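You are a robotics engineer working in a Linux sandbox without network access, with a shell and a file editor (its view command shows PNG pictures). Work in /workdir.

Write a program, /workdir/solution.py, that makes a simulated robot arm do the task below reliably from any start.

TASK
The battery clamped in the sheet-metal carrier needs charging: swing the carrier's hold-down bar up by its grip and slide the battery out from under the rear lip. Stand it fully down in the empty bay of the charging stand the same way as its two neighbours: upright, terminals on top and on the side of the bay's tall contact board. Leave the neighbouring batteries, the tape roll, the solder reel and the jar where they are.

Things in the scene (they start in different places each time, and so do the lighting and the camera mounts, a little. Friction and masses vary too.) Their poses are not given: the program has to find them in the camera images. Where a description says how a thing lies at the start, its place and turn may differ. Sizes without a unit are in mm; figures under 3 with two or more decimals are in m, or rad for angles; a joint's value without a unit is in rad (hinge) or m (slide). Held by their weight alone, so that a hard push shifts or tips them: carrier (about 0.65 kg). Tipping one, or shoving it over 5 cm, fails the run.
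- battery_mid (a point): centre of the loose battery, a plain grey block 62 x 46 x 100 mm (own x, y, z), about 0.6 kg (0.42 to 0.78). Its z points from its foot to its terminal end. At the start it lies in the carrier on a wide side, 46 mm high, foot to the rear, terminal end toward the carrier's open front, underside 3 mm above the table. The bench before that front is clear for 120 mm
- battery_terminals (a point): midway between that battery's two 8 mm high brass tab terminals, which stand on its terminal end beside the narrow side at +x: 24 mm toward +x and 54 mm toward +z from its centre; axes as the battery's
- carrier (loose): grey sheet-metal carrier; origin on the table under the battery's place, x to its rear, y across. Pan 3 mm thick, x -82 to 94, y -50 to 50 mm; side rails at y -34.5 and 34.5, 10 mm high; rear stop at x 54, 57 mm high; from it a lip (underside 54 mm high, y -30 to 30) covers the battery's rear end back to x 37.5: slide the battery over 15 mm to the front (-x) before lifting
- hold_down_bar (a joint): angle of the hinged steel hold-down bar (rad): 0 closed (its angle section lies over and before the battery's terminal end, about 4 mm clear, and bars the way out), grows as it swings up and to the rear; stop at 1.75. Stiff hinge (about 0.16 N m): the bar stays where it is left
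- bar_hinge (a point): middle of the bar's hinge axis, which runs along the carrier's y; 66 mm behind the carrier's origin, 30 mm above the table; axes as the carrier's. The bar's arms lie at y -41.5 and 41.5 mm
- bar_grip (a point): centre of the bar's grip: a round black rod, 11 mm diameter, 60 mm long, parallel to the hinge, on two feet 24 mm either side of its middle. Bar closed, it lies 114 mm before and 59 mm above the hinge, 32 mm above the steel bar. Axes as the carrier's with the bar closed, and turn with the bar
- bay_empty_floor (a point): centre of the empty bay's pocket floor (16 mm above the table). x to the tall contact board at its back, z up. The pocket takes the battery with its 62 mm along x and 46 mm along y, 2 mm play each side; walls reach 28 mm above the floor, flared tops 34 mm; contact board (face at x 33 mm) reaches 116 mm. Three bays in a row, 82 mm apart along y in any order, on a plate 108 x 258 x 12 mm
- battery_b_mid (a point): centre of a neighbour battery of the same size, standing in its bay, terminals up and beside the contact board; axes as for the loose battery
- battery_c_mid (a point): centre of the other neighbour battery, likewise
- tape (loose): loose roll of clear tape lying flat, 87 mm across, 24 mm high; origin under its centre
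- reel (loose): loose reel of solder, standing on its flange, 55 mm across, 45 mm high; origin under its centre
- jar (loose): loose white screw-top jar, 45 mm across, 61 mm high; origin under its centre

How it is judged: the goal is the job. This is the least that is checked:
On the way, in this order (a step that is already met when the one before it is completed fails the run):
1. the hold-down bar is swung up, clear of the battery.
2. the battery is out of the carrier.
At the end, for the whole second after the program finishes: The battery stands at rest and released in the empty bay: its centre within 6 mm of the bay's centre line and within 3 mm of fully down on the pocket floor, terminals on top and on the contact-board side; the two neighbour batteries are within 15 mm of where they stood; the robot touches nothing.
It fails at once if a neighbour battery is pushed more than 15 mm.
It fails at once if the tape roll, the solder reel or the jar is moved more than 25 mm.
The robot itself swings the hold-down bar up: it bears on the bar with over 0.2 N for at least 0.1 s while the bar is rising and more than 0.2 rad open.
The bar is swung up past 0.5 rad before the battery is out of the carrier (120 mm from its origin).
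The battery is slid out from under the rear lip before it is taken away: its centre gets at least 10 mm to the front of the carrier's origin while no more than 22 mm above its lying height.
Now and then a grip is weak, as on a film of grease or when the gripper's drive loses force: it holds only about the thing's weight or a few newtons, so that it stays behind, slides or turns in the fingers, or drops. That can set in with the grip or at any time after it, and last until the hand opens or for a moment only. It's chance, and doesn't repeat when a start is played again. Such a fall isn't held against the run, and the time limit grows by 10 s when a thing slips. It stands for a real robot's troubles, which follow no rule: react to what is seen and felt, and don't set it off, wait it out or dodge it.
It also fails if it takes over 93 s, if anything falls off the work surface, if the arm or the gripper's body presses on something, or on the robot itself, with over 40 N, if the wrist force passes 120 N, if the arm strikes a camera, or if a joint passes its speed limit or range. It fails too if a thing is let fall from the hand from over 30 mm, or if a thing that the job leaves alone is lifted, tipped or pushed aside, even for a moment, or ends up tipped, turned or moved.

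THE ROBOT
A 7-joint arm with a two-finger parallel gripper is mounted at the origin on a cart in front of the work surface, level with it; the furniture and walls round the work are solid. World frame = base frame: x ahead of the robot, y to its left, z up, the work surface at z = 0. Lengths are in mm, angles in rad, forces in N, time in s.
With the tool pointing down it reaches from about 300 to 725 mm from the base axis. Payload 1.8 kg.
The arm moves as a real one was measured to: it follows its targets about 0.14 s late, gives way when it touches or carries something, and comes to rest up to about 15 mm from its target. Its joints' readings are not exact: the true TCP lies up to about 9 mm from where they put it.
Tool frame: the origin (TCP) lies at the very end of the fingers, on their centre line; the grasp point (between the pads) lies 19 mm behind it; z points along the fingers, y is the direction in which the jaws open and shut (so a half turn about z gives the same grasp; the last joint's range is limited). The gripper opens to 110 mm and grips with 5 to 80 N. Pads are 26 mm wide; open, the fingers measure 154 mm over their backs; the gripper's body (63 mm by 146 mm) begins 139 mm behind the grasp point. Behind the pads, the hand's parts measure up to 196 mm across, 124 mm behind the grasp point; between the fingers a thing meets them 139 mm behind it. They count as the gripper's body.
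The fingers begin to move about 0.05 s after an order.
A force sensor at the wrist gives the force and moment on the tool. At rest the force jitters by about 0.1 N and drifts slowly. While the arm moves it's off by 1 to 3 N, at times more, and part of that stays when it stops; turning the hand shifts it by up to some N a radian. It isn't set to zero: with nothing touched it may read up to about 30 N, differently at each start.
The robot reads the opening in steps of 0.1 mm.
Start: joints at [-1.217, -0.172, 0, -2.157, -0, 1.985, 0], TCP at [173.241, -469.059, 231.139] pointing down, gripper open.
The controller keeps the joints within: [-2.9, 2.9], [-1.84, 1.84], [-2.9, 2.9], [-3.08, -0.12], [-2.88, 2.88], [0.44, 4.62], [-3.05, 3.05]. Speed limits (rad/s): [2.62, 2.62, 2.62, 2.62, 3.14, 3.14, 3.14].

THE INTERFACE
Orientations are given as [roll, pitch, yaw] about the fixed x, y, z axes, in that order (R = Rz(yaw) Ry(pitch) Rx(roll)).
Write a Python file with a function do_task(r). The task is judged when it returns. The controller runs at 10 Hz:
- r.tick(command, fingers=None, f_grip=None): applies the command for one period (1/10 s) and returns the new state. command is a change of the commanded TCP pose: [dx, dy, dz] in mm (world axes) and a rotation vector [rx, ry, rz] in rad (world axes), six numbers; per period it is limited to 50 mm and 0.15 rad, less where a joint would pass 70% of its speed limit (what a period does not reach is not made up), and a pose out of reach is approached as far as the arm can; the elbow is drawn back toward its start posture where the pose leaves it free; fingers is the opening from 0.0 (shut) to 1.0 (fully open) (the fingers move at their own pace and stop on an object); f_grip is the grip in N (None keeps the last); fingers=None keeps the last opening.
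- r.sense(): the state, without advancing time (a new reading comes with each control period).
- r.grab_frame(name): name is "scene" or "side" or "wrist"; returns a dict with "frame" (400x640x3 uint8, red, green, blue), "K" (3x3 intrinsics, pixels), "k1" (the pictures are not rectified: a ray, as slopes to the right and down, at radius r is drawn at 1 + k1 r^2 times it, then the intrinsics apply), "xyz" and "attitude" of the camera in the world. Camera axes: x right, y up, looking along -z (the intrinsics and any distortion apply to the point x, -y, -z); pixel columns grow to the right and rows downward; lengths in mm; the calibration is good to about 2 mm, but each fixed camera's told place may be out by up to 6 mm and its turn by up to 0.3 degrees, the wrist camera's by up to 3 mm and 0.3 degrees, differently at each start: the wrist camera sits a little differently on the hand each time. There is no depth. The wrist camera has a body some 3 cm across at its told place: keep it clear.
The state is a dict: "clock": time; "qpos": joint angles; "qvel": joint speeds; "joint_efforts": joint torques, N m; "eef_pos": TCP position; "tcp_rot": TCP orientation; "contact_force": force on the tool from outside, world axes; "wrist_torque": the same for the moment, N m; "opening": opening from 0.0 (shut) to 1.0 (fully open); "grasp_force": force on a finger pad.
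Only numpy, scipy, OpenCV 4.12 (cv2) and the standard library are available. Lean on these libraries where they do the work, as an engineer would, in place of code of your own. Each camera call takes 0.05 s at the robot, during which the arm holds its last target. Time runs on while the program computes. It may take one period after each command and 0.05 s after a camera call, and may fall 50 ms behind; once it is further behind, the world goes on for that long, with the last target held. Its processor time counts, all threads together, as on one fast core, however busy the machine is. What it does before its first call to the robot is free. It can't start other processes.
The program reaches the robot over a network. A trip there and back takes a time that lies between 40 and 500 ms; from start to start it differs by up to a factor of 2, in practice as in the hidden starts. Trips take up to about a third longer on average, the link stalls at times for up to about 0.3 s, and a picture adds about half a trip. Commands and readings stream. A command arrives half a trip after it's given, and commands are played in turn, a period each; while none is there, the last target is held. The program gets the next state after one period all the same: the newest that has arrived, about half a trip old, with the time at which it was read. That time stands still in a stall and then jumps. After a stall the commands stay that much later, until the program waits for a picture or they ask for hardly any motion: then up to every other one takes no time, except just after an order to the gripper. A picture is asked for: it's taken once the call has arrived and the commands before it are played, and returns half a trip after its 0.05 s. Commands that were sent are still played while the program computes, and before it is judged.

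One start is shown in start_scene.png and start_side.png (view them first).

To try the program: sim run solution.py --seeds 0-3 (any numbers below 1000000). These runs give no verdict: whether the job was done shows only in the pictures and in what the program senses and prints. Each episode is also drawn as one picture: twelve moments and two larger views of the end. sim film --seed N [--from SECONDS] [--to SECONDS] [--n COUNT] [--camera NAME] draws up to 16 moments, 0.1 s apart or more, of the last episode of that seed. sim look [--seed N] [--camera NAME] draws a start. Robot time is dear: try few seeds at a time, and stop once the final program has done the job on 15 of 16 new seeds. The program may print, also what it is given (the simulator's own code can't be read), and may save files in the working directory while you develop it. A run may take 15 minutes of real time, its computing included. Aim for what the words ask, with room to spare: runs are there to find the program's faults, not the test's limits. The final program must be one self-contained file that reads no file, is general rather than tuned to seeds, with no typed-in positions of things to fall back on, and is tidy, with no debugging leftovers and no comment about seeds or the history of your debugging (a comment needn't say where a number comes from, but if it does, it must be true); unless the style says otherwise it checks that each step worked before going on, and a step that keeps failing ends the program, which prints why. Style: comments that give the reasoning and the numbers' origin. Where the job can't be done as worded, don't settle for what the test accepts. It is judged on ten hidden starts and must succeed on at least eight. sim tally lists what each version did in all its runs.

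View /workdir/start_scene.png

View /workdir/start_side.png

```bash
cd /workdir; ls -la; sim --help; sim run --help; sim look --help; sim film --help; nproc; python3 -V; python3 -c "import matplotlib"
```

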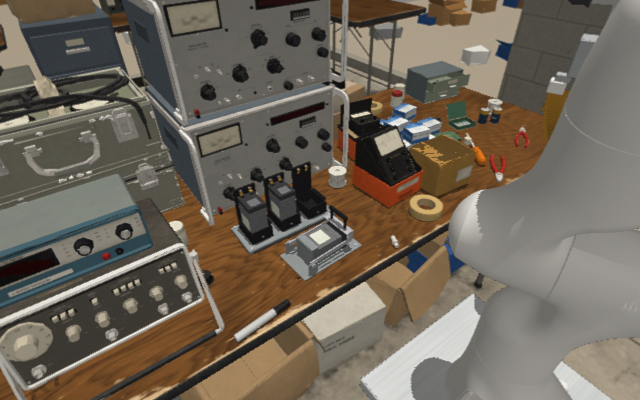

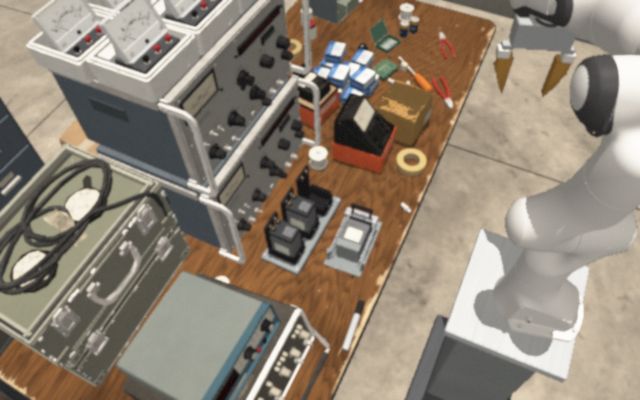

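```text
total 800
drwxr-xr-x  3 agent agent   4096 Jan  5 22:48 .
drwxr-xr-x 23 root  root    4096 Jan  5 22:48 ..
drwxr-xr-x  2 agent agent   4096 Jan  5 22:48 pics
-rw-r--r--  1 agent agent 390819 Jan  1  1970 start_scene.png
-rw-r--r--  1 agent agent 412007 Jan  1  1970 start_side.png
usage: sim [-h] {run,look,film,tally} ...

positional arguments:
  {run,look,film,tally}

options:
  -h, --help            show this help message and exit
usage: sim run [-h] [--seeds SEEDS] [--film] program

positional arguments:
  program

options:
  -h, --help     show this help message and exit
  --seeds SEEDS
  --film
usage: sim look [-h] [--seed SEED] [--camera CAMERA]

options:
  -h, --help       show this help message and exit
  --seed SEED
  --camera CAMERA
usage: sim film [-h] [--seed SEED] [--from START] [--to STOP] [--n N]
                [--camera CAMERA]

options:
  -h, --help       show this help message and exit
  --seed SEED
  --from START
  --to STOP
  --n N
  --camera CAMERA
4
Python 3.13.15
Traceback (most recent call last):
  File "<string>", line 1, in <module>
    import matplotlib
ModuleNotFoundError: No module named 'matplotlib'
```

```bash
cd /workdir; for s in 0 1 2 3 4 5 6 7; do sim look --seed $s --camera side; done; sim look --seed 0 --camera wrist; sim look --seed 1; ls pics; python3 -c "import cv2,scipy,numpy;print(cv2.__version__,scipy.__version__,numpy.__version__)"
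```

```text
picture: /workdir/pics/look_1.png
picture: /workdir/pics/look_2.png
picture: /workdir/pics/look_3.png
picture: /workdir/pics/look_4.png
picture: /workdir/pics/look_5.png
picture: /workdir/pics/look_6.png
picture: /workdir/pics/look_7.png
picture: /workdir/pics/look_8.png
picture: /workdir/pics/look_9.png
picture: /workdir/pics/look_10.png
look_1.png
look_10.png
look_2.png
look_3.png
look_4.png
look_5.png
look_6.png
look_7.png
look_8.png
look_9.png
4.12.0 1.16.1 2.3.5
```

```bash
cd /workdir; python3 -c "
import cv2,numpy as np
I=[cv2.imread(f'pics/look_{i}.png') for i in range(1,11)]
print([i.shape for i in I])
I=[cv2.resize(i,(640,400)) for i in I[:9]]
cv2.imwrite('m.png',np.vstack([np.hstack(I[i:i+3]) for i in (0,3,6)]))"
```

View /workdir/m.png

```text
[(400, 640, 3), (400, 640, 3), (400, 640, 3), (400, 640, 3), (400, 640, 3), (400, 640, 3), (400, 640, 3), (400, 640, 3), (400, 640, 3), (400, 640, 3)]
```

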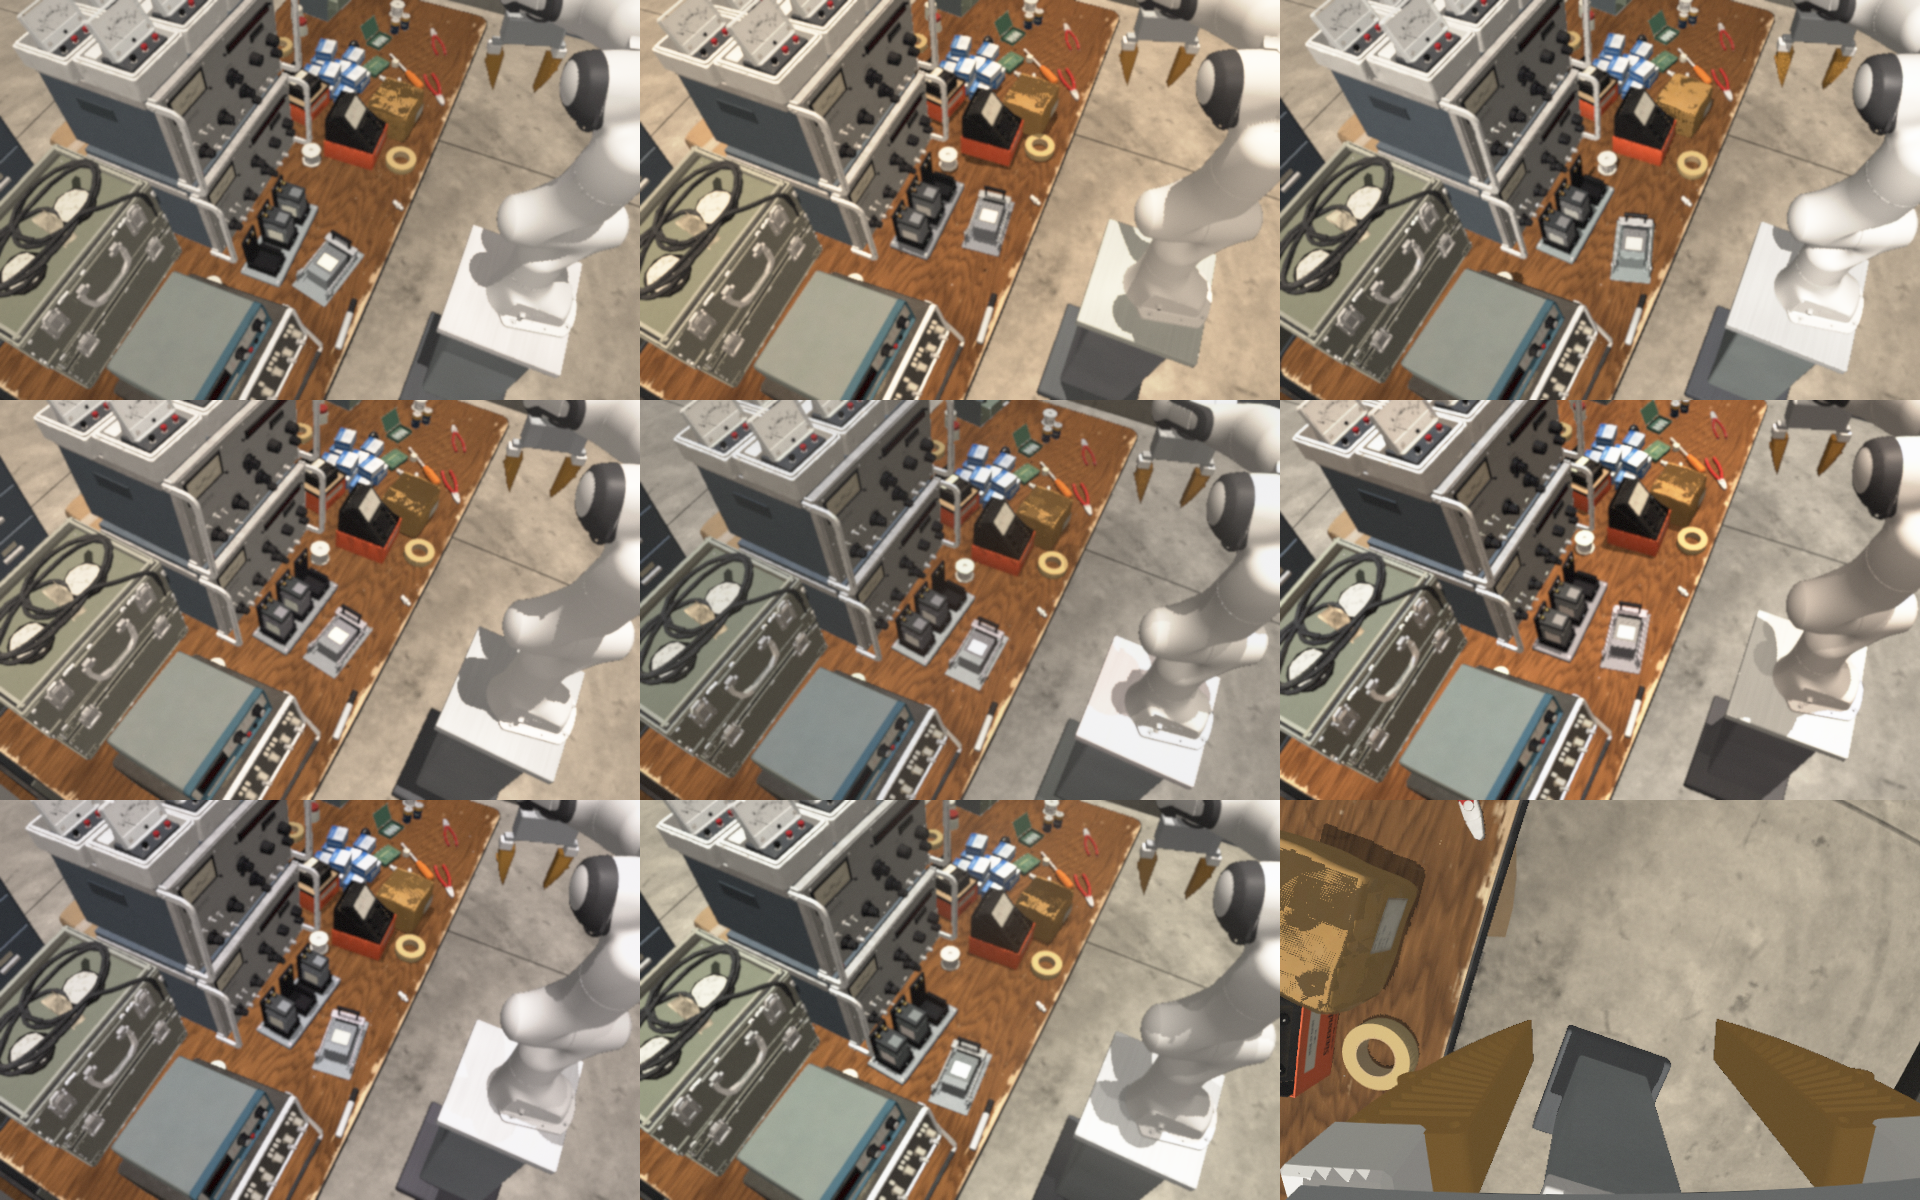

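```bash
cd /workdir; mkdir -p data; cat > s0.py <<'E'
import numpy as np, pickle, time
def do_task(r):
    s=r.sense(); print(s)
    out={}
    for n in ('scene','side','wrist'):
        f=r.grab_frame(n); out[n]=f
        print(n,{k:v for k,v in f.items() if k!='frame'}, r.sense()['clock'])
    out['s']=s
    pickle.dump(out,open('data/s0.pkl','wb'))
E
sim run s0.py --seeds 0; ls data
```

```text
seed 0: ran (1.71 s)
  peaks (forces smoothed over 0.04 s; joint_speed as a share of its limit): {'wrist_N': 0.05, 'joint_speed': 0.0}
  printed:
    {'clock': 0.0, 'qpos': array([-1.21700440e+00, -1.72456792e-01,  1.93352002e-05, -2.15723212e+00,
           -1.24679790e-07,  1.98513362e+00,  8.23026281e-06]), 'qvel': array([-0.00368423, -0.00099896, -0.00315232,  0.00021343,  0.00163787,
            0.00546901,  0.00057868]), 'joint_efforts': array([-5.36686831e-03, -2.69479078e+01, -1.51186644e-01,  2.50880446e+01,
            7.24159707e-01,  2.63277929e+00, -2.16230168e-02]), 'eef_pos': array([ 173.21059134, -468.95746932,  231.26627106]), 'tcp_rot': array([ 3.14158922e+00, -3.58298288e-04, -1.21699353e+00]), 'contact_force': array([ 2.40748389,  4.57538373, -7.66046312]), 'wrist_torque': array([ 0.14627169, -0.01088603,  0.03810616]), 'grasp_force': 0.0, 'opening': 1.0004343891402716}
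    scene {'K': array([[380.98969116,   0.        , 316.75144537],
           [  0.        , 380.98969116, 198.47558577],
           [  0.        ,   0.        ,   1.        ]]), 'k1': 0.002022687179554004, 'xyz': array([-81.61440705, 382.67172674, 639.15517655]), 'attitude': array([ 0.90872673,  0.02274746, -2.19628186])} 0.1083
    side {'K': array([[513.50170116,   0.        , 326.93635437],
           [  0.        , 513.50170116, 195.08671292],
           [  0.        ,   0.        ,   1.        ]]), 'k1': -0.11093372385353191, 'xyz': array([ 193.88403444,  672.5314229 , 1160.57950373]), 'attitude': array([ 0.61928132,  0.00782781, -2.71583022])} 0.25
    wrist {'K': array([[384.19858026,   0.        , 316.07055419],
           [  0.        , 384.19858026, 199.44254901],
           [  0.        ,   0.        ,   1.        ]]), 'k1': -0.08652121743326303, 'xyz': array([ 212.54307524, -531.8109841 ,  452.50464365]), 'attitude': array([-2.21437864e-01,  5.40288944e-04, -2.78735248e+00])} 0.3833
1 run
s0.pkl
```

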